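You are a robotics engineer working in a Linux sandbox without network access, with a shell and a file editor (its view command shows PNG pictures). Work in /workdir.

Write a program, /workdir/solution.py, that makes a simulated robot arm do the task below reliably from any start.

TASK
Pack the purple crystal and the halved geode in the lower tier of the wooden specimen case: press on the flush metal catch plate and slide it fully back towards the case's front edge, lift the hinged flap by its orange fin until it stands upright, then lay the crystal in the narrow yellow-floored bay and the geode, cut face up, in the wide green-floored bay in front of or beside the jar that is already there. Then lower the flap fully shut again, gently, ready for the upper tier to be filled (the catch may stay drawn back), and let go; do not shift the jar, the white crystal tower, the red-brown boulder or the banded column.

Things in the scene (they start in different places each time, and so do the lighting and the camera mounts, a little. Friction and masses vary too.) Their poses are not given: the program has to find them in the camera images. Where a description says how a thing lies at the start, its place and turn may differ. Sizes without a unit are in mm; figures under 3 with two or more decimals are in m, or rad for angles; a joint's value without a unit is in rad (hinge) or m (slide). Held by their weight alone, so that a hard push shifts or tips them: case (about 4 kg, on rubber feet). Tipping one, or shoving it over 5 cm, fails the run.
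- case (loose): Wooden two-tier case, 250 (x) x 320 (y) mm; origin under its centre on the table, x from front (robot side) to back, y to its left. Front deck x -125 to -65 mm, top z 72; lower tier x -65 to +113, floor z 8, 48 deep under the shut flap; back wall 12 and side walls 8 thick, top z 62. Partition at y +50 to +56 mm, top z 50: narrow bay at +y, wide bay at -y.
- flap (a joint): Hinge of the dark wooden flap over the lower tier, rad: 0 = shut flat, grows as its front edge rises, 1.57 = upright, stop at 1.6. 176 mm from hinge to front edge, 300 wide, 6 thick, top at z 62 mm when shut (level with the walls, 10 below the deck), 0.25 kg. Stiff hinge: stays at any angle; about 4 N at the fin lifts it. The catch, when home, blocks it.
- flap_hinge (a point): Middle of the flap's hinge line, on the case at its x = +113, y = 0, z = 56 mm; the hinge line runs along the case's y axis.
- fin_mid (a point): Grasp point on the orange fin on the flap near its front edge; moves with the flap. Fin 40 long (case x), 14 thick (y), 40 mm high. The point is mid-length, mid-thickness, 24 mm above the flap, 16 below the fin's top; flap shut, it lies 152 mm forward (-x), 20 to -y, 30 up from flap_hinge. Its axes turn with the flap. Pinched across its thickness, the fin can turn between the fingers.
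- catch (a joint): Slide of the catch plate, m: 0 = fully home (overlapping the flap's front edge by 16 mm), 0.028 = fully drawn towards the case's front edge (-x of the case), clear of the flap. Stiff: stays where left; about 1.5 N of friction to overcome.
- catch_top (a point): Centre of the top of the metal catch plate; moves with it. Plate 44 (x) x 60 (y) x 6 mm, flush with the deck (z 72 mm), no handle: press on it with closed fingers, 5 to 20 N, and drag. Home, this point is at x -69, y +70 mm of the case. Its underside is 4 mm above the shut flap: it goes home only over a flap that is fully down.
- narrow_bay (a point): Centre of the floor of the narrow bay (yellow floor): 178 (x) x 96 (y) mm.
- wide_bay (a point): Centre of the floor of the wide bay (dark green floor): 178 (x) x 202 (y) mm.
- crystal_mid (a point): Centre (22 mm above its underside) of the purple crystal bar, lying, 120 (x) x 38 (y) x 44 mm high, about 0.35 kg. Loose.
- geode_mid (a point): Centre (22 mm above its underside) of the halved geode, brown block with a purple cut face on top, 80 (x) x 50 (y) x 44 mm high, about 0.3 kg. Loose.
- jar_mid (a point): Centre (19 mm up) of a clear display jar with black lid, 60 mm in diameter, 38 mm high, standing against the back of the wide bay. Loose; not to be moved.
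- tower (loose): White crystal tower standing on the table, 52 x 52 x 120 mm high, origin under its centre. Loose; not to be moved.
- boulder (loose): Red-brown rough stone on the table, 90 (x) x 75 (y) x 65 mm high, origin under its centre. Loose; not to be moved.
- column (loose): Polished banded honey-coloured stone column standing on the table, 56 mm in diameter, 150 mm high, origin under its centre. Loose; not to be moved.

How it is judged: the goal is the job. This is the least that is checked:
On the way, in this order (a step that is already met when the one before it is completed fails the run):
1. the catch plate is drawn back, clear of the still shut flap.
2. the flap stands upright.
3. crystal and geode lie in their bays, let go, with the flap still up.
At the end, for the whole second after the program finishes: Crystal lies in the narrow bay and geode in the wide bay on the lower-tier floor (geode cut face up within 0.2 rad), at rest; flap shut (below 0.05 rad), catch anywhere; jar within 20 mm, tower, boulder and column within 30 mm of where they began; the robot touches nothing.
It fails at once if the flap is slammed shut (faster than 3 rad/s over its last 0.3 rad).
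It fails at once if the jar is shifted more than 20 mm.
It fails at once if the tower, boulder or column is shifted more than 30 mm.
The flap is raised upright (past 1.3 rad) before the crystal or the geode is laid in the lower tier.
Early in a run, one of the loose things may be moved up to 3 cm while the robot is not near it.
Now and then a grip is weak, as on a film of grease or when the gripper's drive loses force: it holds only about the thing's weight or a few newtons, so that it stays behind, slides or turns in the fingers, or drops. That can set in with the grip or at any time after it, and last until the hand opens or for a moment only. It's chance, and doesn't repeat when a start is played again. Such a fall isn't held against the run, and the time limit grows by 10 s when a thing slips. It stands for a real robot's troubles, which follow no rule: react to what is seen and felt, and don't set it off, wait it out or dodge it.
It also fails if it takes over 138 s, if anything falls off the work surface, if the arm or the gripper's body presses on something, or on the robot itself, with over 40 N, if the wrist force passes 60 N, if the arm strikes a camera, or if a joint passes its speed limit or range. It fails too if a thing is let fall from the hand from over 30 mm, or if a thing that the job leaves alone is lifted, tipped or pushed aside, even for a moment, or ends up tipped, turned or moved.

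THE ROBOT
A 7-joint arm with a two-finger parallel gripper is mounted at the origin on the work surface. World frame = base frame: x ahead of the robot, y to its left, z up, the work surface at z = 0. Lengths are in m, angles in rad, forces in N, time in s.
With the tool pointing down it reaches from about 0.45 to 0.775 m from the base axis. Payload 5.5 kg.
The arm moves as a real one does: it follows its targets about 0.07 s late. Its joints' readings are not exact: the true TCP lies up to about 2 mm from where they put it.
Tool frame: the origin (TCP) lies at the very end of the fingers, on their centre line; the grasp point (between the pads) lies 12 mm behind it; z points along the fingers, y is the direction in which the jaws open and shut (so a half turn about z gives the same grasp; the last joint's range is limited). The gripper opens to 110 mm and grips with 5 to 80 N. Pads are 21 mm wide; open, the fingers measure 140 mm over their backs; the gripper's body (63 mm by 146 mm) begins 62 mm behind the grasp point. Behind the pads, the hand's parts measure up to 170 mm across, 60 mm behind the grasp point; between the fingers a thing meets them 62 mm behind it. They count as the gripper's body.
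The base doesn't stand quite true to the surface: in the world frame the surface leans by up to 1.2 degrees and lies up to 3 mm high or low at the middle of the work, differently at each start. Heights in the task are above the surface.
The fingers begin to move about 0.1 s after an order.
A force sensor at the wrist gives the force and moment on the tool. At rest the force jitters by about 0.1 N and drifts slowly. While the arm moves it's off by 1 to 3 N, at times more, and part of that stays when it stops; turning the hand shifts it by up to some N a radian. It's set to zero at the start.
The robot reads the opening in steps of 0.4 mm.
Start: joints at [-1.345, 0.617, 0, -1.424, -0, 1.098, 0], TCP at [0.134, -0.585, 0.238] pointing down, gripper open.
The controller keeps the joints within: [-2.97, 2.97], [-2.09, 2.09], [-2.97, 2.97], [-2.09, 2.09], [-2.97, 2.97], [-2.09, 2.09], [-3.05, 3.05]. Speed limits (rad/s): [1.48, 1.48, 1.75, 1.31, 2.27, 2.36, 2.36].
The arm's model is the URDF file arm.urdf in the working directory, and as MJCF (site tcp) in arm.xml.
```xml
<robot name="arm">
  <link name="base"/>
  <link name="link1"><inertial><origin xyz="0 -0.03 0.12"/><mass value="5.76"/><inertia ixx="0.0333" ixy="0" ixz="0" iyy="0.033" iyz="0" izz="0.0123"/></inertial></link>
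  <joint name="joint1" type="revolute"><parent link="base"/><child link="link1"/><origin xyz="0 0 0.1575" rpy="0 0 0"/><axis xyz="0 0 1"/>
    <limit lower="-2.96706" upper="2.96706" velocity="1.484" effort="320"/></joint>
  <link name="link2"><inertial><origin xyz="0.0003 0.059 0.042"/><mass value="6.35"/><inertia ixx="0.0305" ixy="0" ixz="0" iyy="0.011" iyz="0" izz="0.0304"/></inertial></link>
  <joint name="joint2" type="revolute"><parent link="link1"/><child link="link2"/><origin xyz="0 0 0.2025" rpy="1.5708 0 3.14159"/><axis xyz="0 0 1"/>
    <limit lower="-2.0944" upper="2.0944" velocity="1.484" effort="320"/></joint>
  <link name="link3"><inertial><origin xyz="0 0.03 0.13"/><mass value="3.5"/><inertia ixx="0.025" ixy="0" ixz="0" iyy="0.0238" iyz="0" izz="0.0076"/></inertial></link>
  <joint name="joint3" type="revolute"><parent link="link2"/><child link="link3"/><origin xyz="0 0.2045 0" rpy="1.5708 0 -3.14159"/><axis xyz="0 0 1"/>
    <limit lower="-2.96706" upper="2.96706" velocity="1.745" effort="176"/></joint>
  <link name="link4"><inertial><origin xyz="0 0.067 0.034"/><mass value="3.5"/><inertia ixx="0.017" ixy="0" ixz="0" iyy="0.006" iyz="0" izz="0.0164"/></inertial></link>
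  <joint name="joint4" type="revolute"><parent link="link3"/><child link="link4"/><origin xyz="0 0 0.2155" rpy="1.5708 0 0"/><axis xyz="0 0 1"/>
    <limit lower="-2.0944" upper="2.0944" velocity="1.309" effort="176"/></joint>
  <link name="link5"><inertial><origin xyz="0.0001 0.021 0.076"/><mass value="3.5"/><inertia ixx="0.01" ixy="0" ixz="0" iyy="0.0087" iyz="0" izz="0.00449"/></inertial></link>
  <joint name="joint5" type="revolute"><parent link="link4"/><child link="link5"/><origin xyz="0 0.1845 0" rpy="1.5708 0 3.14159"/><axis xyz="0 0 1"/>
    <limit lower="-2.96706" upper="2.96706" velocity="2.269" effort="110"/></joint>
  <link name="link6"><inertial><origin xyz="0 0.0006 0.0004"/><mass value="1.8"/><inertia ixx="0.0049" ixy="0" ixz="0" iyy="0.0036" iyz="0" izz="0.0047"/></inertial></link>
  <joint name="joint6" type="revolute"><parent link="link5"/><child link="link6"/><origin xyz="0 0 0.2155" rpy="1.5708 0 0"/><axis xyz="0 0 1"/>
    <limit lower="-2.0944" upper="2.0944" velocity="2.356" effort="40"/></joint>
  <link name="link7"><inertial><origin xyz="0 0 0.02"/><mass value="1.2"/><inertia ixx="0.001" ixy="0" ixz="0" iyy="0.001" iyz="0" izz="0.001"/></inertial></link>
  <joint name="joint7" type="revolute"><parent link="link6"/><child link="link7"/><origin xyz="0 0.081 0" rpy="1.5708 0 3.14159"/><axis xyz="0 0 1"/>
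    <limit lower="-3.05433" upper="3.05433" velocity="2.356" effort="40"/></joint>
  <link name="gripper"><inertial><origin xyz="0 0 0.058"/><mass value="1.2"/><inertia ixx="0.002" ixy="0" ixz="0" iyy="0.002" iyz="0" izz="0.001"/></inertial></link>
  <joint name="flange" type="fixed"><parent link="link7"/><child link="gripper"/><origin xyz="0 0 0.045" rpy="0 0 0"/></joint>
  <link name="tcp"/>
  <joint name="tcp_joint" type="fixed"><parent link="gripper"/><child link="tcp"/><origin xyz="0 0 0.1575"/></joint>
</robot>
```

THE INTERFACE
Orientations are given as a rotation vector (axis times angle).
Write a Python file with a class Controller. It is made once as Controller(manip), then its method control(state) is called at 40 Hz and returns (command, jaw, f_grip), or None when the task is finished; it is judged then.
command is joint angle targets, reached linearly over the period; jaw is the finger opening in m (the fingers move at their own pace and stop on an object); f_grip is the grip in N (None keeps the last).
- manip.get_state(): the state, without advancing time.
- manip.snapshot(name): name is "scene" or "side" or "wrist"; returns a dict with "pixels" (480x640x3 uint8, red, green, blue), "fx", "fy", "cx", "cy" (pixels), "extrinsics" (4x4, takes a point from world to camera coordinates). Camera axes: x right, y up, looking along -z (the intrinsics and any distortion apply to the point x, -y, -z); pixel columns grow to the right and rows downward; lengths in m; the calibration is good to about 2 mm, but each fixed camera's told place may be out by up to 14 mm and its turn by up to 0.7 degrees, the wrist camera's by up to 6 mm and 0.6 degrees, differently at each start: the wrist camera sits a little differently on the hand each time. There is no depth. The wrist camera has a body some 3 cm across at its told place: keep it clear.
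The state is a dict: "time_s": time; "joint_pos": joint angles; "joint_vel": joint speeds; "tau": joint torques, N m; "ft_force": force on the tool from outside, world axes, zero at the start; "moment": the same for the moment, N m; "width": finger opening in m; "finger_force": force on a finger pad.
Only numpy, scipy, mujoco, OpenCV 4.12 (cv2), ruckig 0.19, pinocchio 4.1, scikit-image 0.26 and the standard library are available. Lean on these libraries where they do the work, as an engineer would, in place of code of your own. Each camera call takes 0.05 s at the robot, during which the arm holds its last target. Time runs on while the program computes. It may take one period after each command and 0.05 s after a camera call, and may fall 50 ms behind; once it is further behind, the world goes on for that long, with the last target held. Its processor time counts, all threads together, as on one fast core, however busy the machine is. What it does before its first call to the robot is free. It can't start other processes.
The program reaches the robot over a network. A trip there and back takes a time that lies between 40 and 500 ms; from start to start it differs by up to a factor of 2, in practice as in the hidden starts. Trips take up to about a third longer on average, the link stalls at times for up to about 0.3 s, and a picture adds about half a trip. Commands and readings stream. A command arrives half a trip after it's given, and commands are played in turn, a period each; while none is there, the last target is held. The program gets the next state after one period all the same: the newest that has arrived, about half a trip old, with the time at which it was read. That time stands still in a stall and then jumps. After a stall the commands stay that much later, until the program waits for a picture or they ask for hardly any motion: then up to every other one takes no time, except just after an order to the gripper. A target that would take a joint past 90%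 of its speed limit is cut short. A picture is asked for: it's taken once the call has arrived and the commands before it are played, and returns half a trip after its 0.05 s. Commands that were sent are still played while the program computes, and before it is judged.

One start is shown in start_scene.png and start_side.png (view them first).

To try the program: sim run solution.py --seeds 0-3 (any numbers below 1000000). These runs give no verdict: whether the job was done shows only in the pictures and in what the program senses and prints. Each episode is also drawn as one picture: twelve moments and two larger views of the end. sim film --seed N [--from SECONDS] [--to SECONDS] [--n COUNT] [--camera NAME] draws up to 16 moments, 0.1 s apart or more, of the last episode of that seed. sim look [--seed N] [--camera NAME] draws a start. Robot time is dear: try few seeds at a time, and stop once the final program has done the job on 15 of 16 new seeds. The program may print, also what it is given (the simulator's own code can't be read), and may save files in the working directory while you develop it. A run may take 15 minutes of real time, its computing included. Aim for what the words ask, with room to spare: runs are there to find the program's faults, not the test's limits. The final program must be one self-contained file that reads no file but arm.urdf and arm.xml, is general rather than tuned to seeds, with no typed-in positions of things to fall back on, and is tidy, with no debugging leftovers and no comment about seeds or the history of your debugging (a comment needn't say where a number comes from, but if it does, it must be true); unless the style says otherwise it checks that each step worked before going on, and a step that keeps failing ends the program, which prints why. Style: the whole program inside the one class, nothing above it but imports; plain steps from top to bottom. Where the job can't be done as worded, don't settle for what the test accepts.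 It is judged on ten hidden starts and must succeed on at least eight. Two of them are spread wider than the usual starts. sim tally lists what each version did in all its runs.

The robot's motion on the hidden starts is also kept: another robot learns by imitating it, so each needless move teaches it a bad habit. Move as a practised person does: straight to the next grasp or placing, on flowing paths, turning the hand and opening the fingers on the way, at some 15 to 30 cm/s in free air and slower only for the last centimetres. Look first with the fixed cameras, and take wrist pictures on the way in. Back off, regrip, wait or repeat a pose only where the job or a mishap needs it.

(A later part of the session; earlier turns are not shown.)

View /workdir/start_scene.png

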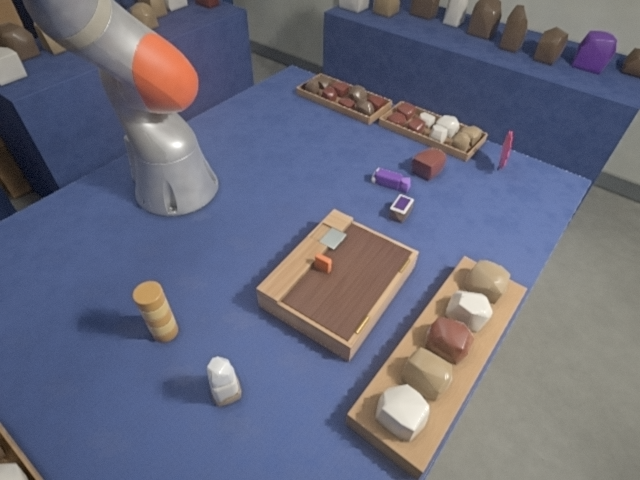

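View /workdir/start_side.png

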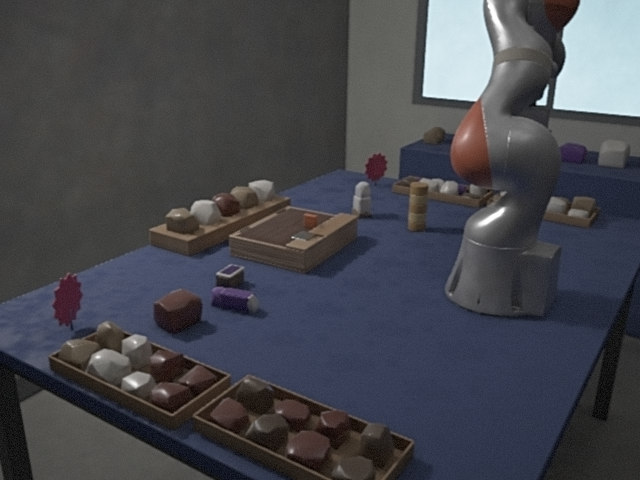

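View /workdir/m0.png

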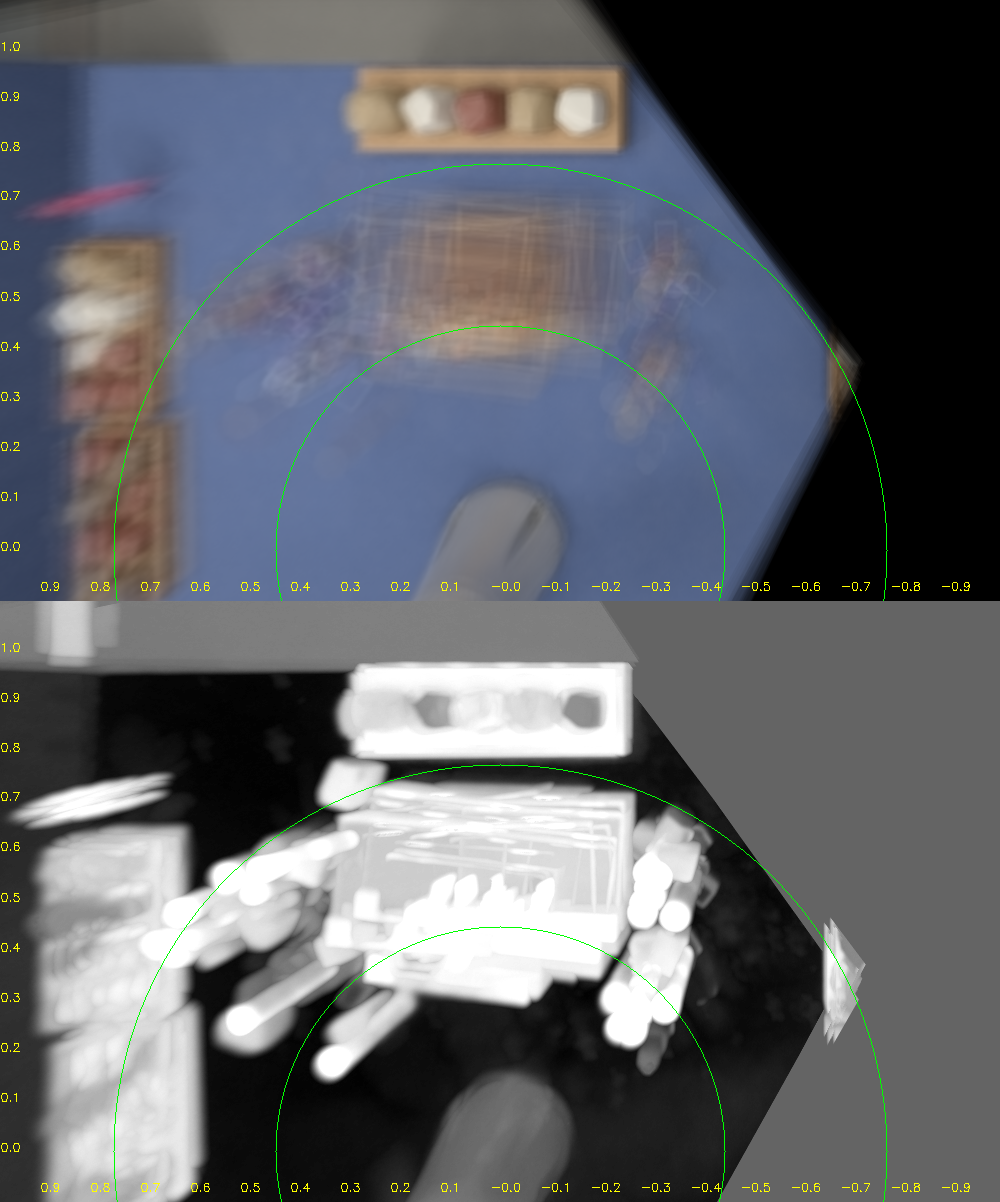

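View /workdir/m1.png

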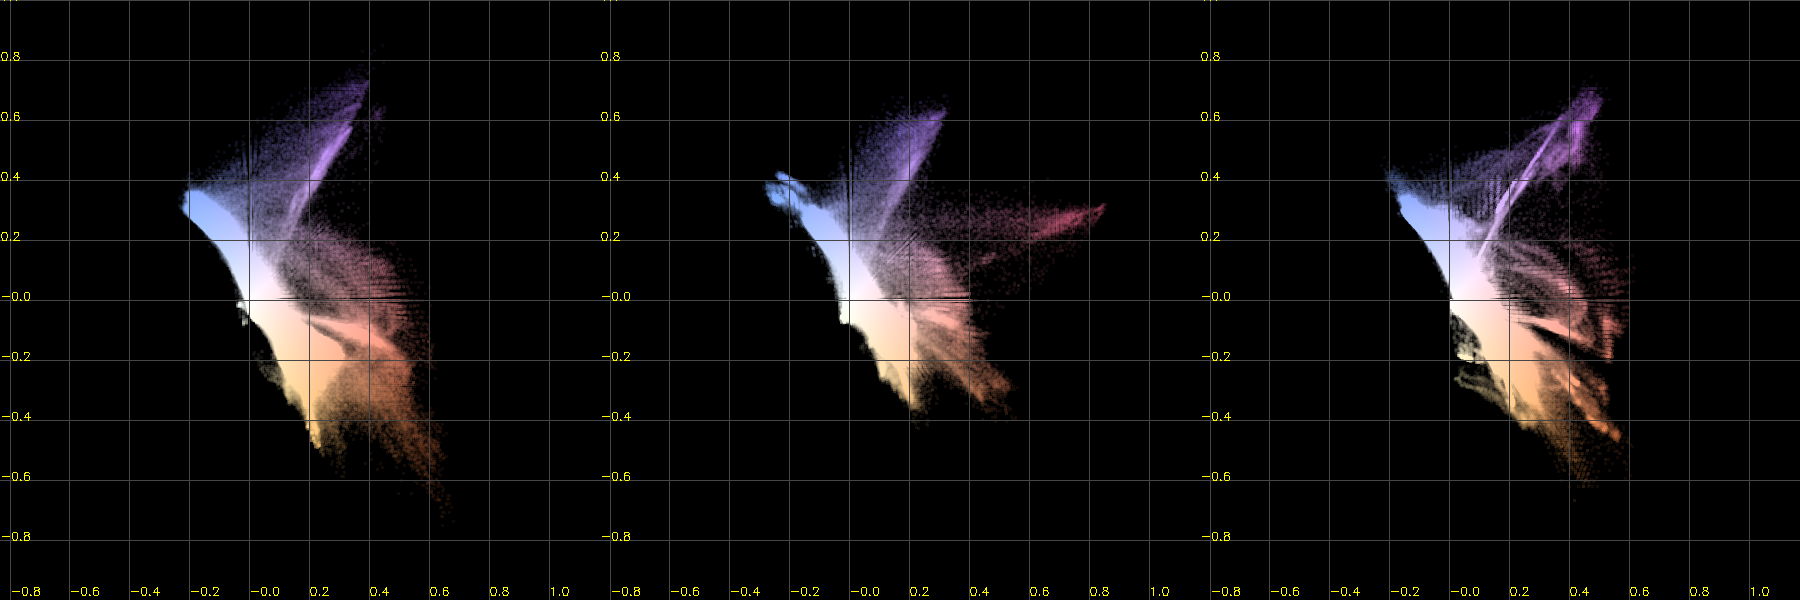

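```bash
cd /workdir; cat > t2.py <<'E'
import cv2,numpy as np,pickle,glob
L=[pickle.load(open(f'data/start{i}.pk','rb')) for i in range(24)]
T=np.array([[0,-.963,-.2695,-.0683],[-1,0,0.0004,-.0235],[-.0004,.2695,-.963,-.1364],[0,0,0,1]]); E=np.linalg.inv(T)
def proj(v,P):
    c=P@E[:3,:3].T+E[:3,3]
    return np.stack([v['cx']+v['fx']*c[...,0]/-c[...,2],v['cy']+v['fy']*c[...,1]/c[...,2]],-1)
out=[]
for i in (9,12,13):
  v=L[i]['wrist']; im=cv2.resize(v['pixels'],None,fx=3,fy=3,interpolation=cv2.INTER_CUBIC)
  for s in(-1,1):
    for lo,hi in [((-.0105,.055,-.024),(.0105,.058,0)),((-.0105,.058,-.06),(.0105,.070,0))]:
      C=np.array([[x,s*y,z] for x in(lo[0],hi[0]) for y in(lo[1],hi[1]) for z in(lo[2],hi[2])]); p=(proj(v,C)*3+1).astype(int)
      for a in range(8):
        for b in(1,2,4):
          if not a&b: cv2.line(im,tuple(p[a]),tuple(p[a|b]),(0,255,0))
  out.append(im[840:1380])
cv2.imwrite('m0.png',np.vstack(out)[...,::-1])
E
python3 t2.py
```

View /workdir/m0.png

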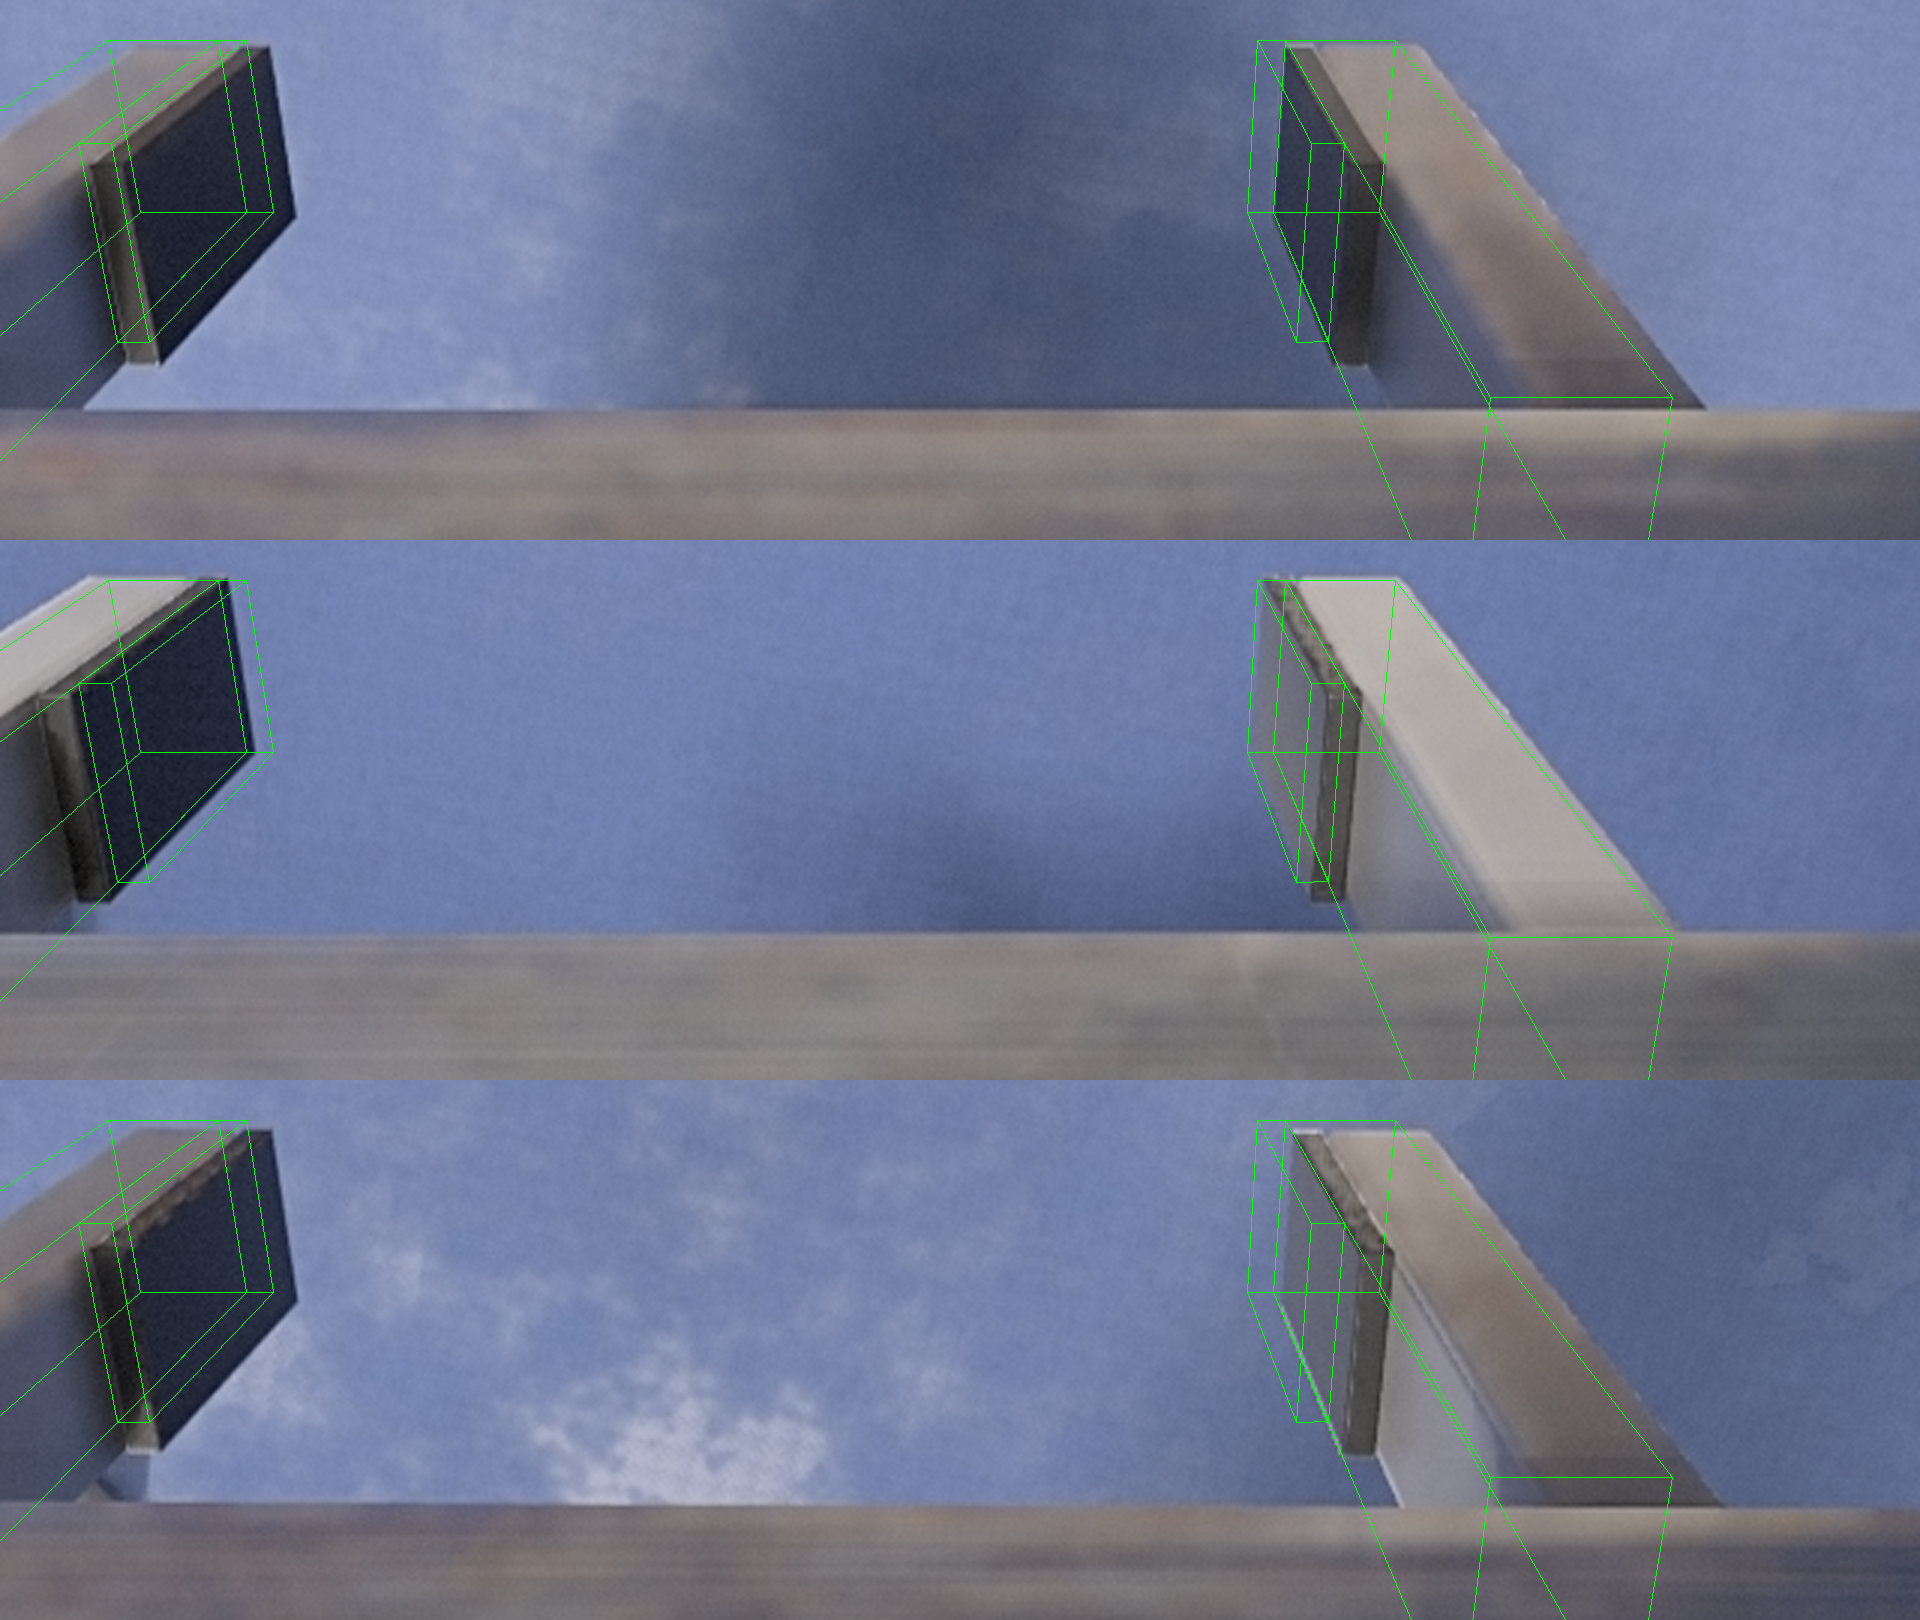

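```bash
cd /workdir; cat > vis.py <<'E'
import itertools
from types import SimpleNamespace

import cv2
import numpy as np
from scipy.optimize import least_squares, minimize
from scipy.spatial.transform import Rotation


class Vis:
    COLOURS = {
        "warm": (-9, 9, -9, 9),
        "purple": (0.07, 0.65, 0.24, 9),
        "white": (-0.07, 0.09, -0.10, 0.08),
        "red": (0.24, 9, -0.27, 0.12),
        "honey": (0.03, 0.36, -9, -0.13),
        "orange": (0.36, 9, -9, -0.20),
    }
    THINGS = {
        "case": ((0.250, 0.320, 0.062), "warm"),
        "crystal": ((0.120, 0.038, 0.044), "purple"),
        "column": ((0.056, 0.056, 0.150), "honey"),
        "tower": ((0.052, 0.052, 0.120), "white"),
        "boulder": ((0.090, 0.075, 0.065), "red"),
        "geode": ((0.080, 0.050, 0.044), "purple"),
    }
    PAD=.026; PALM=-.074

    @staticmethod
    def frame(xyz=(0, 0, 0), turn=(0, 0, 0)):
        pose = np.eye(4)
        pose[:3, :3] = cv2.Rodrigues(np.array(turn, float))[0]
        pose[:3, 3] = xyz
        return pose

    @staticmethod
    def apply(pose, points):
        return np.asarray(points) @ pose[:3, :3].T + pose[:3, 3]

    @staticmethod
    def box(x, y, z):
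        return np.array(list(itertools.product(x, y, z)), float)

    def make_view(self, shot):
        pixels = shot["pixels"].astype(np.float32)
        logs = cv2.log(cv2.GaussianBlur(pixels, (3, 3), 0.6) + 8)
        return SimpleNamespace(
            pixels=pixels, red=logs[..., 0] - logs[..., 1], blue=logs[..., 2] - logs[..., 1],
            K=np.array([[shot["fx"], 0, shot["cx"]], [0, shot["fy"], shot["cy"]], [0, 0, 1]]),
            from_world=np.diag([1.0, -1, -1, 1]) @ shot["extrinsics"], open=np.ones((480, 640), np.float32))

    def project(self, view, points):
        rays = self.apply(view.from_world, points) @ view.K.T
        return rays[..., :2] / np.maximum(rays[..., 2:], 0.01)

    def silhouette(self, view, parts):
        mask = np.zeros((480, 640), np.uint8)
        for part in parts:
            cv2.fillConvexPoly(mask, cv2.convexHull((self.project(view, part) * 16).astype(np.int32)), 1, shift=4)
        return mask

    def evidence(self, view, colour):
        if colour == "warm":
            margin = view.red - view.blue + 0.08
        else:
            r0, r1, b0, b1 = self.COLOURS[colour]
            margin = np.minimum(np.minimum(view.red - r0, r1 - view.red), np.minimum(view.blue - b0, b1 - view.blue))
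        return np.clip(margin / 0.04, -1, 1) * view.open

    def hand_parts(self, width):
        parts = [self.box((-0.0315, 0.0315), (-0.073, 0.073), (-0.10, self.PALM))]
        for side in (-1, 1):
            parts.append(self.box((-0.0105, 0.0105), side * (width / 2 + np.array([0, 0.003])), (-self.PAD, 0)))
            parts.append(self.box((-0.0105, 0.0105), side * (width / 2 + np.array([0.003, 0.0145])), (-0.074, 0)))
        return parts

    def case_parts(self):
        return [self.box((-0.125, -0.065), (-0.16, 0.16), (0.002, 0.072)), self.box((-0.065, 0.125), (-0.16, 0.16), (0.002, 0.062))]

    def outline(self, view, parts):
        points, normals = [], []
        for part in parts:
            flat = self.project(view, part)
            hull = cv2.convexHull(flat.astype(np.float32), returnPoints=False)[:, 0]
            for i, j in zip(hull, np.roll(hull, -1)):
                du, dv = flat[j] - flat[i]
                length = np.hypot(du, dv)
                count = min(int(length / 4), 60)
                points.append(np.linspace(part[i], part[j], count + 2)[1:-1])
                normals.append(np.tile([dv / length, -du / length], (count, 1)))
        points, normals = np.vstack(points), np.vstack(normals)
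        free = cv2.erode(view.open, np.ones((7, 7))) * (1 - self.silhouette(view, parts))
        keep = self.sample(free, self.project(view, points)[:, None] + normals[:, None] * [[2.5], [6]]).min(1) > 0.99
        return points[keep], normals[keep]

    @staticmethod
    def sample(image, at):
        return cv2.remap(image, at.astype(np.float32), None, cv2.INTER_LINEAR)

    def fit_outline(self, view, image, parts, pose, spread, reaches):
        spread = np.array(spread)
        def moved(p):
            return pose @ self.frame(*np.split(p * spread, 2))
        p = np.zeros(6)
        for reach in reaches:
            points, normals = self.outline(view, [self.apply(moved(p), part) for part in parts])
            start = self.project(view, points)
            points = self.apply(np.linalg.inv(moved(p)), points)
            def shift(p):
                return np.sum((self.project(view, self.apply(moved(p), points)) - start) * normals, 1)
            steps = np.arange(-reach - 1, reach + 1.1, 0.5)
            profile = self.sample(image, start[:, None] + normals[:, None] * steps[:, None]).reshape(len(points), len(steps), -1)
            contrast = np.linalg.norm(profile[:, 4:] - profile[:, :-4], axis=2)
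            if reach > 5:
                slopes = np.array([shift(p + step) - shift(p) for step in 0.1 * np.eye(6)[:3]]) / 0.1
                shifts = np.array(list(itertools.product(np.linspace(-1, 1, 17), repeat=3))) * reach / np.abs(slopes).max(1).clip(reach / 3)
                cells = np.rint(2 * (shifts @ slopes + reach)).astype(int).clip(0, 4 * reach)
                p[:3] += shifts[np.sqrt(contrast)[np.arange(len(points)), cells].sum(1).argmax()]
                continue
            weight = (contrast / (contrast.max(1, keepdims=True) + 1e-6)) ** 6 + 1e-9
            found = weight @ steps[2:-2] / weight.sum(1)
            clear = contrast.max(1) > 15
            def misfit(p):
                return np.r_[np.arcsinh((shift(p) - found)[clear] / 0.5) * 0.4, p]
            p = least_squares(misfit, p, method="lm", xtol=1e-3, ftol=1e-3).x
        self.dbg = start, normals, found, clear, shift(p) - found, p * spread
        return moved(p), np.mean(clear & (np.abs(shift(p) - found) < 1.5))
E
cat > t3.py <<'E'
import pickle,time,glob,sys
from vis import *
np.set_printoptions(precision=2,suppress=True,linewidth=150)
V=Vis()
T=np.array([[0,-.963,-.2695,-.0683],[-1,0,0.0004,-.0235],[-.0004,.2695,-.963,-.1364],[0,0,0,1]])
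V.PAD,V.PALM=map(float,sys.argv[1:3])
A=[];out=[]
for i in range(24):
    s=pickle.load(open(f'data/start{i}.pk','rb'))['wrist']; s['extrinsics']=np.linalg.inv(T)
    t=time.time();v=V.make_view(s); C=np.linalg.inv(v.from_world); v.from_world=np.eye(4)
    # hand in camera frame: perturb about camera
    parts=[V.apply(np.linalg.inv(C),p) for p in V.hand_parts(.1104)]
    P,q=V.fit_outline(v,v.pixels,parts,np.eye(4),[.003]*3+[.005]*3,(24,8,3,2))
    d=V.dbg; A.append(np.r_[d[5][:3]*1e3,np.degrees(d[5][3:]),q,np.median(abs(d[4]))]); print(i,A[-1],round(time.time()-t,3))
    if i in(9,12,13):
        im=cv2.resize(s['pixels'],None,fx=3,fy=3,interpolation=cv2.INTER_CUBIC)
        for a,n,f,c,r in zip(*d[:5]):
            cv2.circle(im,tuple(((a+n*f)*3+1).astype(int)),2,(255,0,0)); cv2.circle(im,tuple(((a+n*(f+r))*3+1).astype(int)),1,(0,255,0))
        out.append(im[840:1380])
print(np.mean(A,0),np.std(A,0))
cv2.imwrite('m0.png',np.vstack(out)[...,::-1])
E
python3 t3.py .026 -.074
```

View /workdir/m0.png

```text
0 [ 2.12  3.34  0.42 -0.14 -0.1  -0.42  0.77  0.17] 0.224
1 [-3.56  2.72  0.98  0.03 -0.12 -0.19  0.67  0.28] 0.098
2 [ 0.69  4.11  3.25 -0.04  0.24  0.3   0.77  0.25] 0.11
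3 [ 0.33  0.77 -1.64  0.09  0.03 -0.16  0.77  0.29] 0.093
4 [-0.02 -1.62  5.3   0.19  0.06 -0.3   0.71  0.18] 0.219
5 [ 5.14  1.83 -3.24 -0.05  0.26  0.11  0.68  0.28] 0.115
6 [ 2.12  1.43 -2.84 -0.03 -0.06 -0.2   0.79  0.24] 0.061
7 [-1.09  1.    0.14  0.07 -0.1  -0.28  0.76  0.3 ] 0.135
8 [-1.54  1.63  0.53 -0.06 -0.01  0.27  0.74  0.19] 0.047
9 [ 2.31  0.69 -0.    0.07  0.12 -0.15  0.76  0.23] 0.117
10 [-3.6   2.63  5.03 -0.01 -0.07 -0.36  0.65  0.31] 0.049
11 [ 1.56  4.24  4.8  -0.06  0.23  0.24  0.77  0.19] 0.118
12 [ 0.14 -1.06 -2.92 -0.1  -0.13  0.05  0.74  0.24] 0.048
13 [ 2.74  1.22 -1.14  0.13  0.23  0.06  0.78  0.17] 0.194
14 [ 1.54  2.73  0.8  -0.05  0.02 -0.06  0.77  0.26] 0.047
15 [-4.3  -0.01 -2.34 -0.14 -0.31 -0.1   0.69  0.24] 0.047
16 [-0.5   3.63 -0.62 -0.16 -0.04  0.13  0.78  0.22] 0.051
17 [-0.66 -1.96 -3.14  0.09  0.07  0.41  0.75  0.19] 0.046
18 [ 1.34  4.48 -1.71 -0.07  0.    0.33  0.79  0.18] 0.048
19 [-2.6   1.49  1.55 -0.04  0.01  0.38  0.71  0.31] 0.087
20 [ 0.03  0.43 -2.04  0.05  0.04 -0.19  0.55  0.65] 0.06
21 [ 0.29 -1.05 -0.38  0.1   0.09  0.02  0.73  0.21] 0.059
22 [ 0.85  1.97  3.72  0.09  0.04 -0.3   0.73  0.3 ] 0.045
23 [ 0.91  2.54 -2.74 -0.09  0.03  0.14  0.78  0.22] 0.142
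[ 0.18  1.55  0.07 -0.01  0.02 -0.01  0.73  0.25] [2.16 1.79 2.64 0.09 0.13 0.24 0.05 0.09]
```

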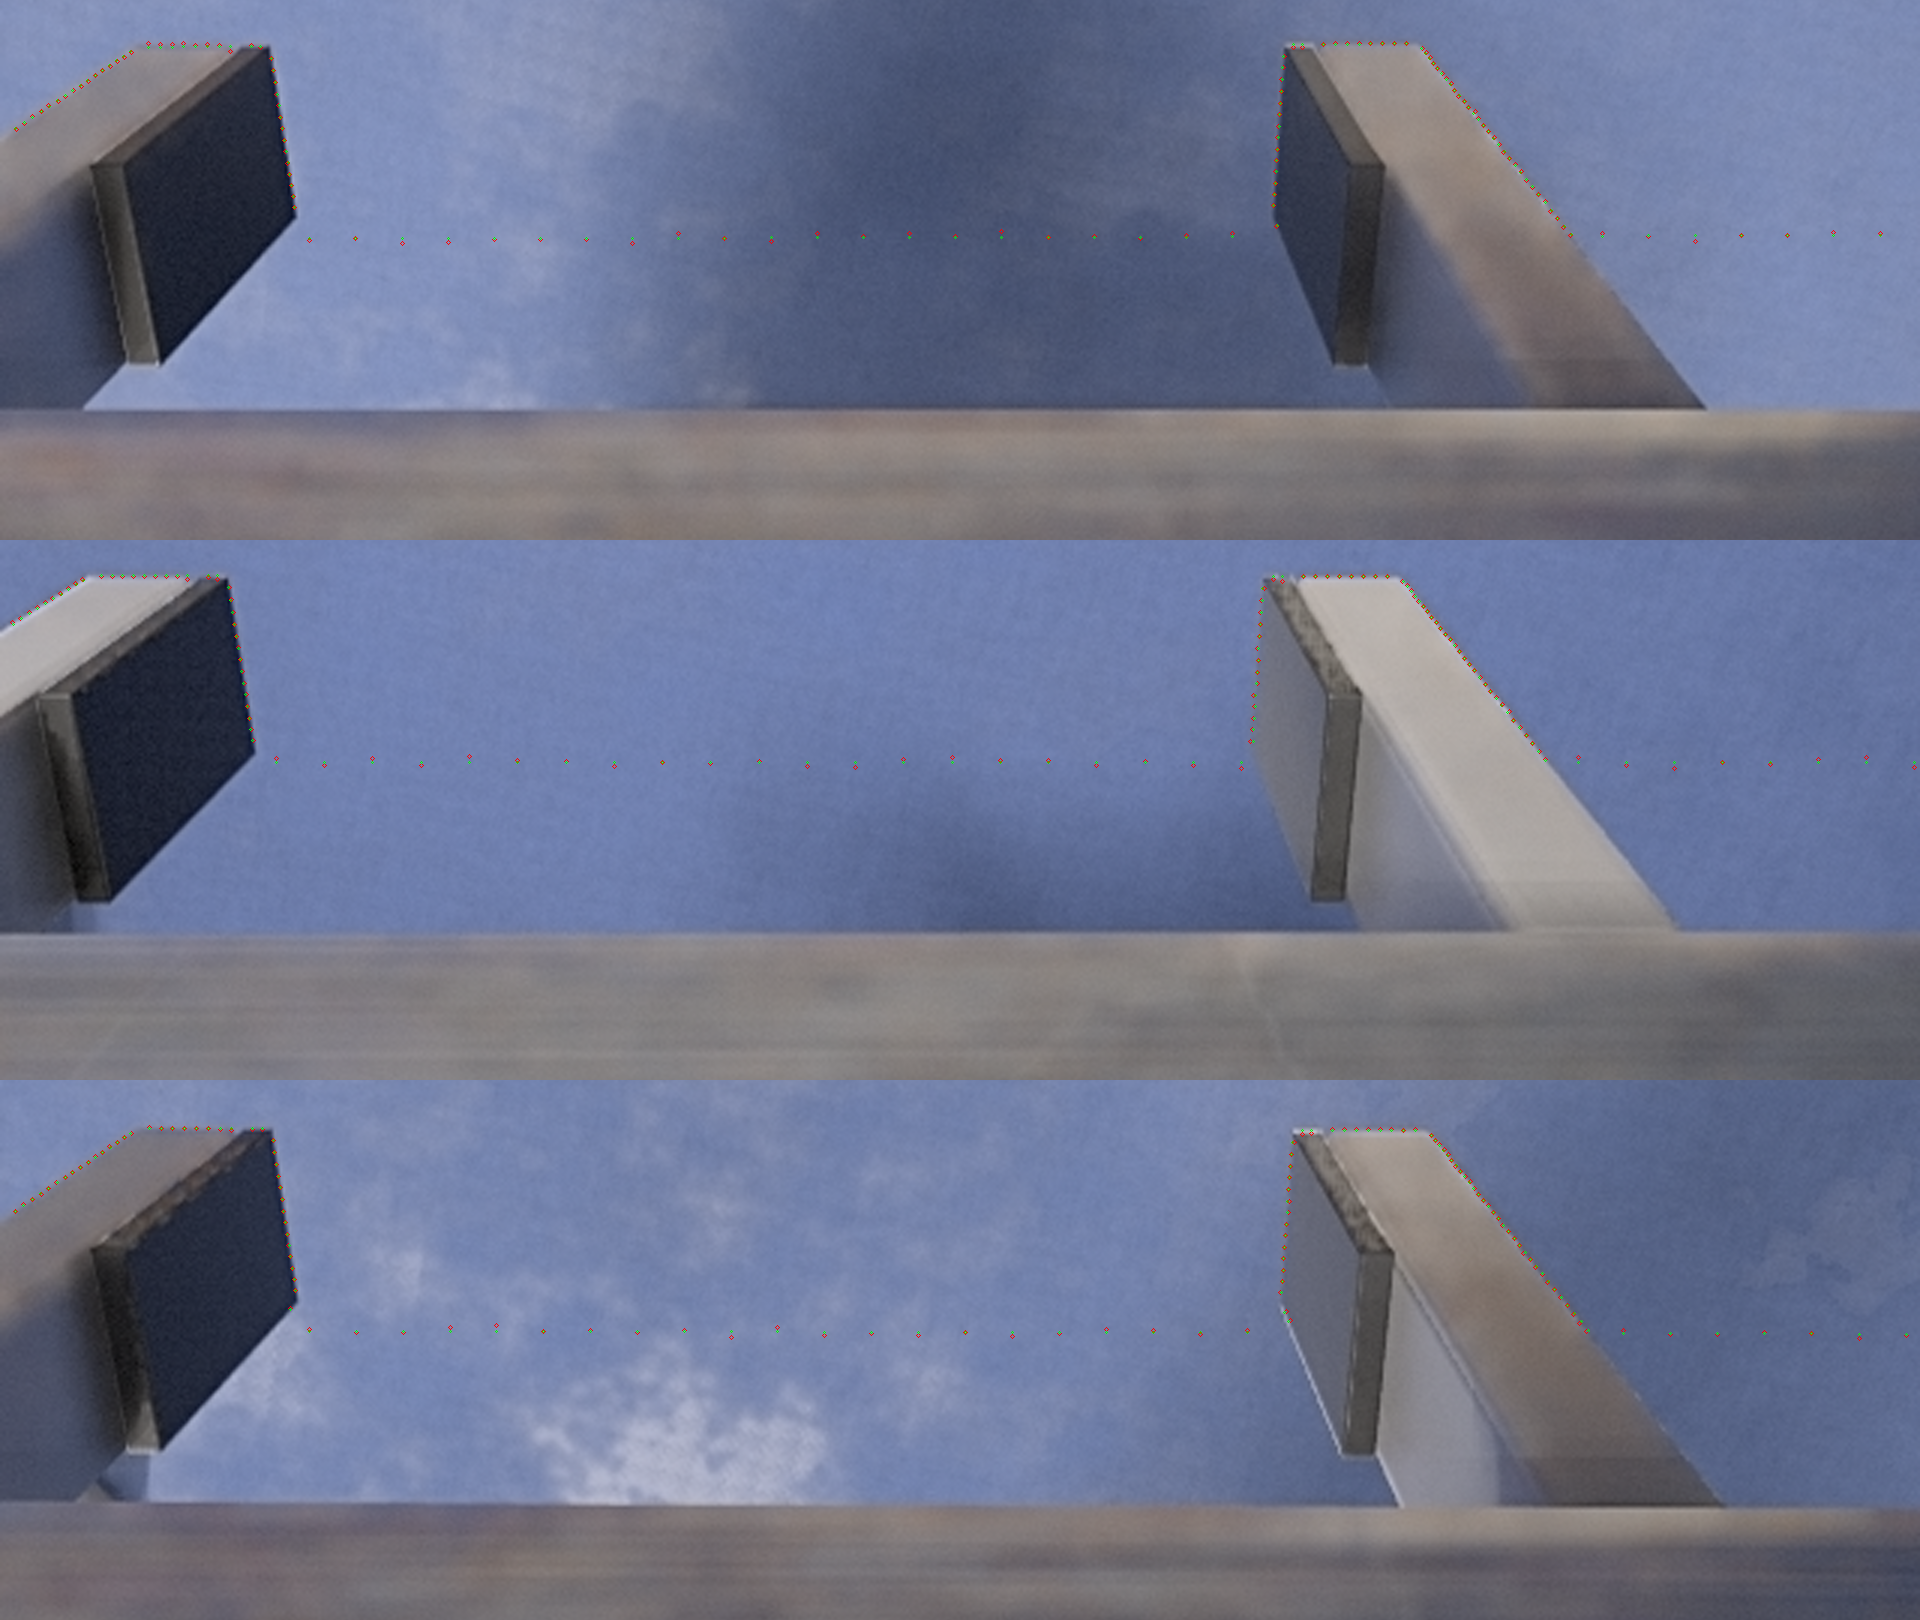

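```bash
cd /workdir; sed -i 's/self.box((-0.0315, 0.0315), (-0.073, 0.073), (-0.10, self.PALM))/self.box((self.PALM, 0.02), (-0.073, 0.073), (-0.10, -.074))/' vis.py; for p in -.0205 -.0195 -.0185 -.0175; do python3 t3.py .026 $p | tail -1; done; python3 t3.py .026 -.0195
```

View /workdir/m0.png

```text
[-0.24  0.74  0.42 -0.21  0.11 -0.01  0.85  0.28] [1.86 2.19 2.53 0.32 0.19 0.22 0.09 0.06]
[-0.16  0.96  0.34 -0.12  0.08 -0.01  0.78  0.29] [1.94 2.2  2.61 0.21 0.17 0.23 0.05 0.07]
[-0.2   0.91  0.35 -0.14  0.1  -0.01  0.75  0.28] [1.94 2.1  2.57 0.18 0.16 0.24 0.04 0.06]
[-0.14  1.14  0.25 -0.05  0.08  0.    0.73  0.29] [1.92 2.14 2.56 0.15 0.15 0.25 0.04 0.05]
0 [ 2.26  3.63  0.19 -0.02 -0.13 -0.39  0.8   0.29] 0.807
1 [-3.74  2.18  1.03 -0.16 -0.07 -0.18  0.72  0.26] 0.172
2 [ 0.33  3.5   3.37 -0.27  0.35  0.26  0.81  0.3 ] 0.069
3 [ 0.48  0.51 -1.66  0.01 -0.01 -0.11  0.77  0.37] 0.331
4 [ 0.06 -2.52  5.57 -0.13  0.01 -0.34  0.72  0.35] 0.073
5 [ 1.5  -4.42  2.56  0.11  0.13  0.23  0.72  0.2 ] 0.2
6 [ 2.12  1.02 -2.89 -0.19 -0.05 -0.18  0.82  0.27] 0.146
7 [-1.72  0.38  0.06 -0.15  0.11 -0.28  0.72  0.36] 0.063
8 [-2.06  1.12  0.53 -0.26  0.16  0.26  0.86  0.2 ] 0.188
9 [ 1.6   0.75 -0.3   0.11  0.37 -0.12  0.82  0.3 ] 0.216
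10 [-3.51  2.83  4.81  0.09 -0.09 -0.33  0.73  0.36] 0.157
11 [ 1.54  3.71  4.89 -0.26  0.23  0.24  0.81  0.27] 0.081
12 [ 0.31 -0.95 -2.93 -0.08 -0.17  0.05  0.73  0.23] 0.082
13 [ 2.25  1.23 -1.3   0.13  0.4   0.04  0.8   0.23] 0.086
14 [ 1.66  2.95  0.62  0.03 -0.   -0.04  0.79  0.33] 0.306
15 [-4.46 -0.48 -2.38 -0.3  -0.25 -0.03  0.7   0.3 ] 0.085
16 [-0.79  3.65 -0.8  -0.15  0.06  0.13  0.8   0.3 ] 0.091
17 [-0.64 -2.08 -3.15  0.04  0.07  0.41  0.77  0.2 ] 0.085
18 [ 1.29  4.02 -1.72 -0.25  0.02  0.34  0.84  0.23] 0.091
19 [-3.11 -0.81  2.38 -0.91  0.13  0.28  0.86  0.51] 0.442
20 [ 0.25  0.22 -1.13 -0.07  0.02 -0.21  0.79  0.26] 0.063
21 [-0.23 -1.61 -0.26 -0.12  0.25 -0.02  0.78  0.25] 0.063
22 [ 0.29  2.    3.47  0.1   0.24 -0.29  0.78  0.32] 0.422
23 [ 0.36  2.18 -2.87 -0.22  0.21  0.13  0.78  0.23] 0.578
[-0.16  0.96  0.34 -0.12  0.08 -0.01  0.78  0.29] [1.94 2.2  2.61 0.21 0.17 0.23 0.05 0.07]
```

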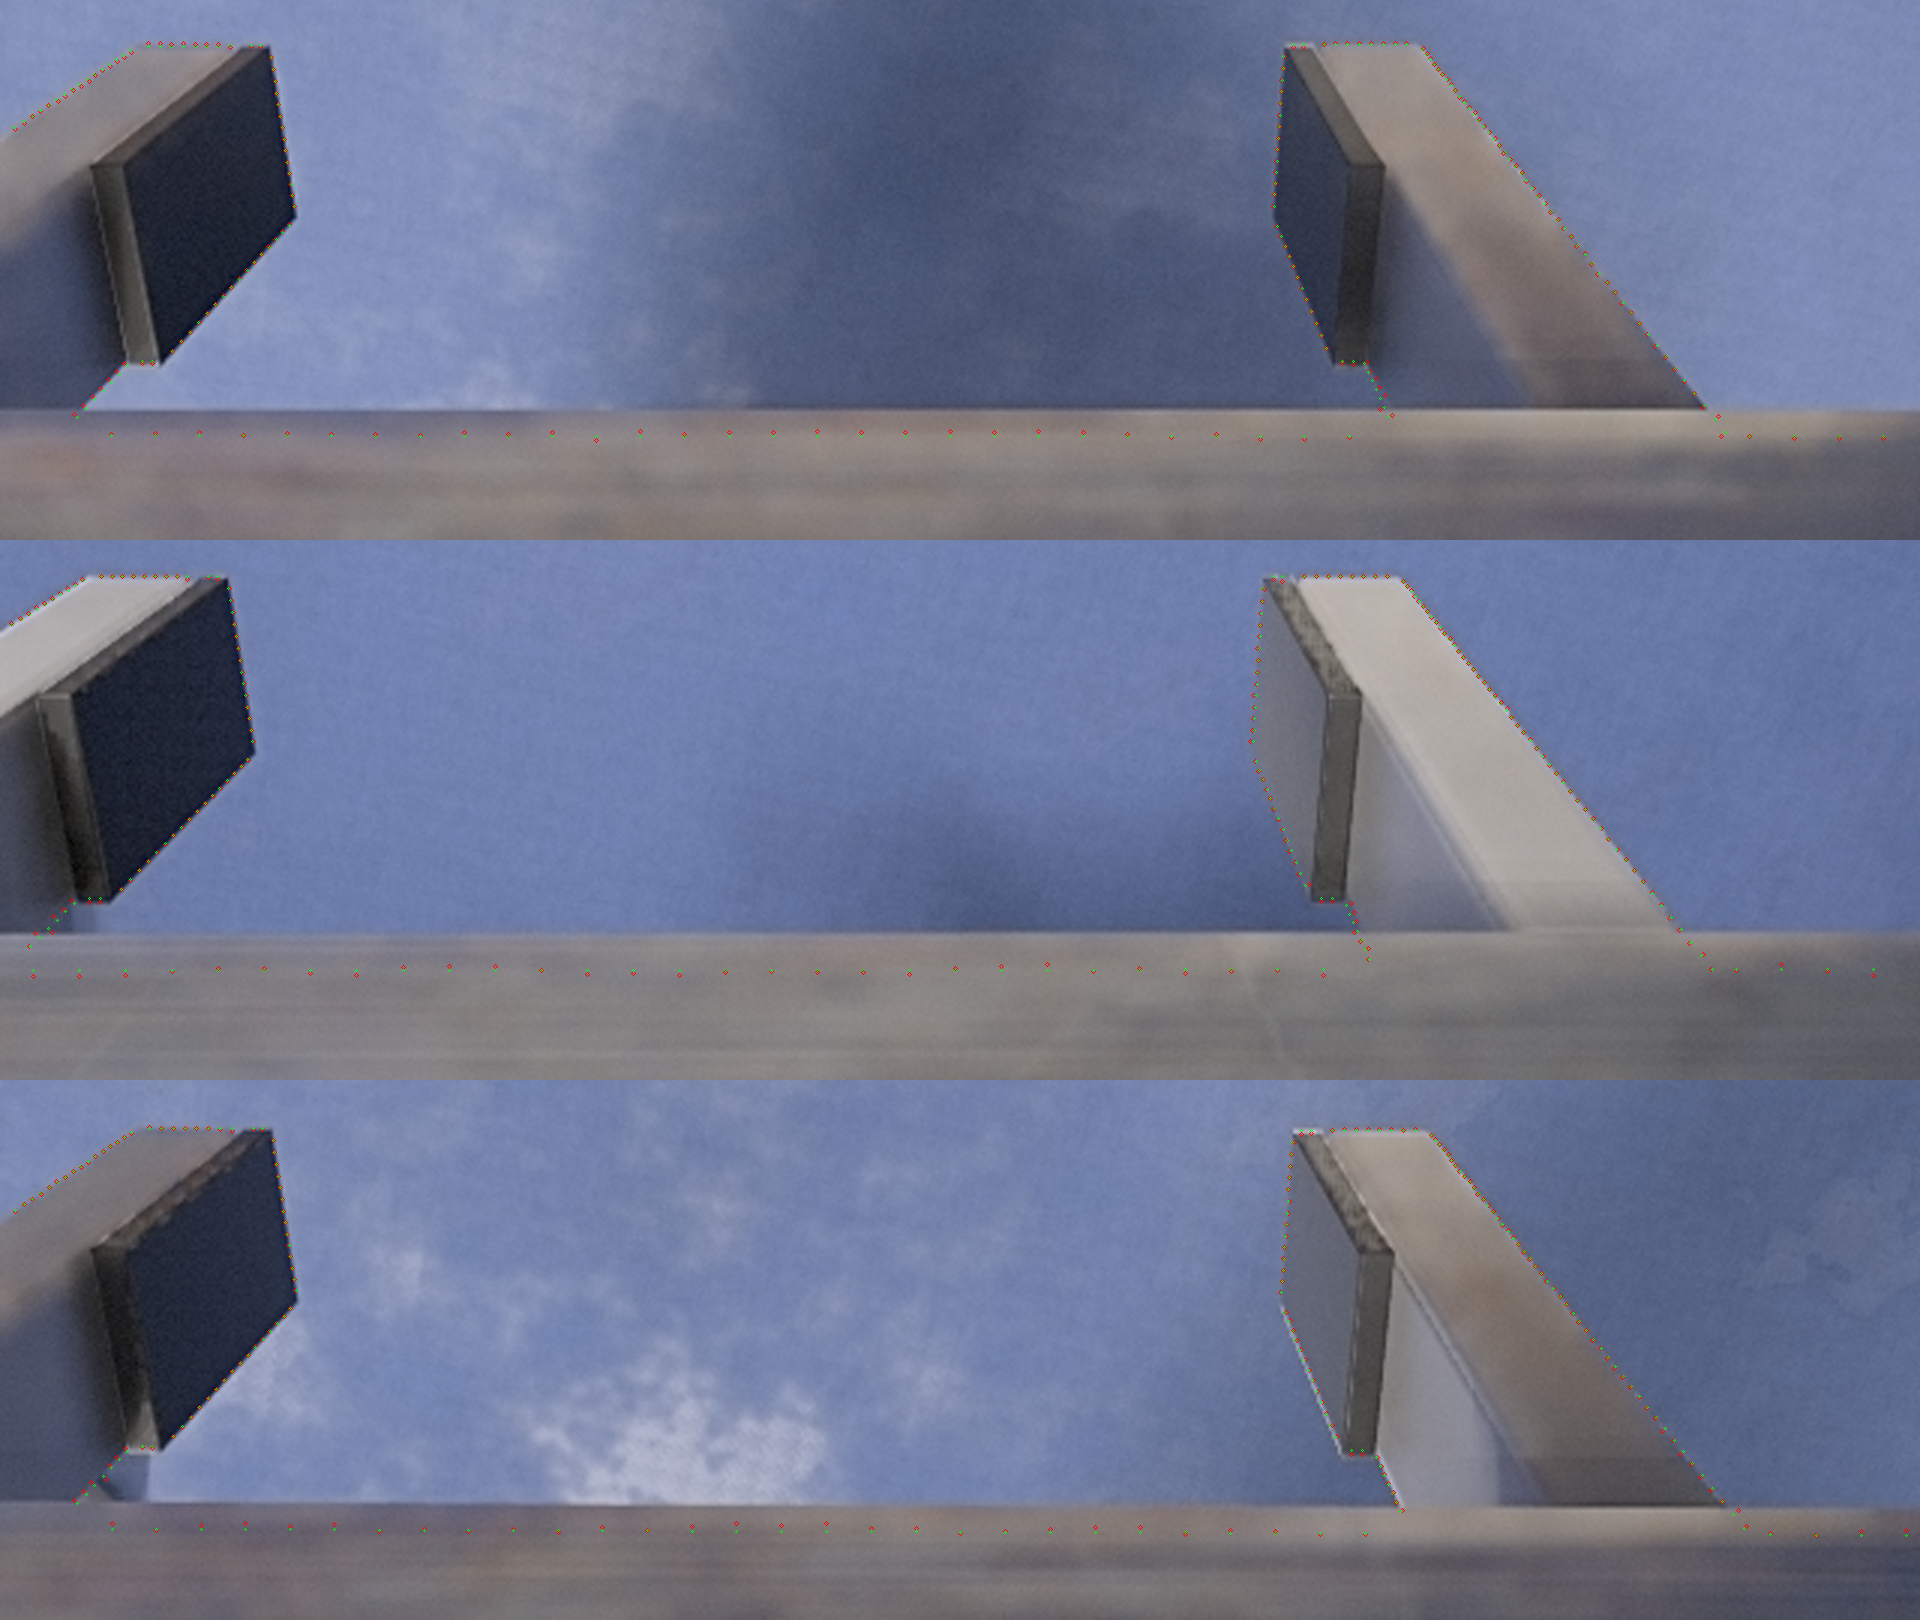

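```bash
cd /workdir; cat > t4.py <<'E'
import pickle,time,glob,sys
from vis import *
np.set_printoptions(precision=2,suppress=True,linewidth=150)
V=Vis()
T=np.array([[0,-.963,-.2695,-.0683],[-1,0,0.0004,-.0235],[-.0004,.2695,-.963,-.1364],[0,0,0,1]])
V.PAD,V.PALM=.0265,0
A=[];B=[];Q=[]
for i in range(24):
    s=pickle.load(open(f'data/start{i}.pk','rb'))['wrist']; s['extrinsics']=np.linalg.inv(T)
    v=V.make_view(s); C=np.linalg.inv(v.from_world); v.from_world=np.eye(4); v.open[412:]=0
    parts=[V.apply(np.linalg.inv(C),p) for p in V.hand_parts(.1104)]
    P,q=V.fit_outline(v,v.pixels,parts,np.eye(4),[.003]*3+[.005]*3,(24,8,3,2)); d=V.dbg
    Q.append(np.r_[d[5][:3]*1e3,np.degrees(d[5][3:]),q,np.median(abs(d[4]))])
    col=v.pixels[395:450,200:380].mean(1); g=np.linalg.norm(col[2:]-col[:-2],axis=1); k=g.argmax(); y=396+k+(g[k+1]-g[k-1])/(2*(2*g[k]-g[k-1]-g[k+1]))
    C=C@np.linalg.inv(P); r=C[:3,:3]@np.linalg.inv(v.K)@[290,y,1]; n=np.array([r[2],-r[0]]);n/=np.linalg.norm(n)
    A.append(n);B.append(n@C[[0,2],3]); print(i,Q[-1],round(y,1))
A=np.array(A);B=np.array(B);x=np.linalg.lstsq(A,B)[0];print(x*1e3,(A@x-B)*1e3); print(np.mean(Q,0))
for z in(-.074,-.08,-.086,-.09): xx=(B-A[:,1]*z)/A[:,0]; print(z,np.median(xx)*1e3,xx.std()*1e3)
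E
python3 t4.py
```

```text
0 [ 2.19  3.2   0.45 -0.19 -0.12 -0.41  0.99  0.12] 431.2
1 [-3.72  2.31  1.02 -0.11 -0.07 -0.18  0.97  0.14] 422.2
2 [0.71 4.27 3.2  0.03 0.24 0.3  0.98 0.14] 427.1
3 [ 0.54  0.45 -1.57 -0.02 -0.03 -0.13  0.99  0.26] 414.2
4 [ 0.19 -2.24  5.48 -0.03 -0.03 -0.32  0.88  0.27] 435.3
5 [ 1.52 -4.28  2.5   0.16  0.12  0.23  0.8   0.19] 427.5
6 [ 2.12  0.97 -2.74 -0.2  -0.06 -0.2   1.    0.14] 425.2
7 [-1.58  0.62  0.05 -0.06  0.06 -0.29  0.99  0.26] 410.8
8 [-1.85  1.5   0.48 -0.11  0.09  0.27  0.99  0.14] 419.1
9 [ 1.8   0.87 -0.2   0.16  0.3  -0.13  1.    0.2 ] 416.1
10 [-3.57  2.34  5.05 -0.11 -0.08 -0.34  0.99  0.16] 413.6
11 [ 1.58  4.12  4.77 -0.1   0.22  0.25  1.    0.23] 422.9
12 [ 0.32 -1.   -2.87 -0.09 -0.18  0.04  0.94  0.14] 410.5
13 [ 2.4   1.56 -1.33  0.27  0.35  0.05  0.98  0.16] 421.2
14 [ 1.72  2.74  0.85 -0.05 -0.04 -0.06  1.    0.16] 426.1
15 [-4.38 -0.4  -2.34 -0.27 -0.28 -0.03  0.97  0.2 ] 413.0
16 [-0.64  3.56 -0.64 -0.19  0.01  0.13  1.    0.19] 436.5
17 [-0.62 -2.02 -3.16  0.07  0.06  0.41  0.97  0.13] 402.1
18 [ 1.34  4.11 -1.62 -0.22 -0.    0.33  1.    0.15] 444.0
19 [-2.74  1.72  1.47  0.06  0.05  0.37  0.99  0.22] 418.1
20 [ 0.39  0.51 -1.19  0.03 -0.01 -0.2   0.99  0.16] 412.3
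21 [-0.06 -0.97 -0.5   0.13  0.21  0.01  0.95  0.15] 402.2
22 [ 0.42  2.03  3.61  0.13  0.18 -0.3   0.99  0.2 ] 412.5
23 [ 0.57  2.44 -2.84 -0.12  0.14  0.14  1.    0.16] 433.0
[ -50.11 -111.56] [ 1.31  0.73  1.29  0.42 -6.06 -6.39  0.84  0.2   0.39  0.09 -0.19  0.89 -0.22  0.79  0.93  0.1   1.72 -0.71  2.2   0.19  0.41 -0.69  0.01  1.75]
[-0.06  1.18  0.33 -0.03  0.05 -0.    0.97  0.18]
-0.074 -21.540125678944033 2.8404820520556244
-0.08 -26.22580308132966 2.7705117403854307
-0.086 -30.962553053981942 2.711281390012976
-0.09 -34.086655326670915 2.6781183713580297
```

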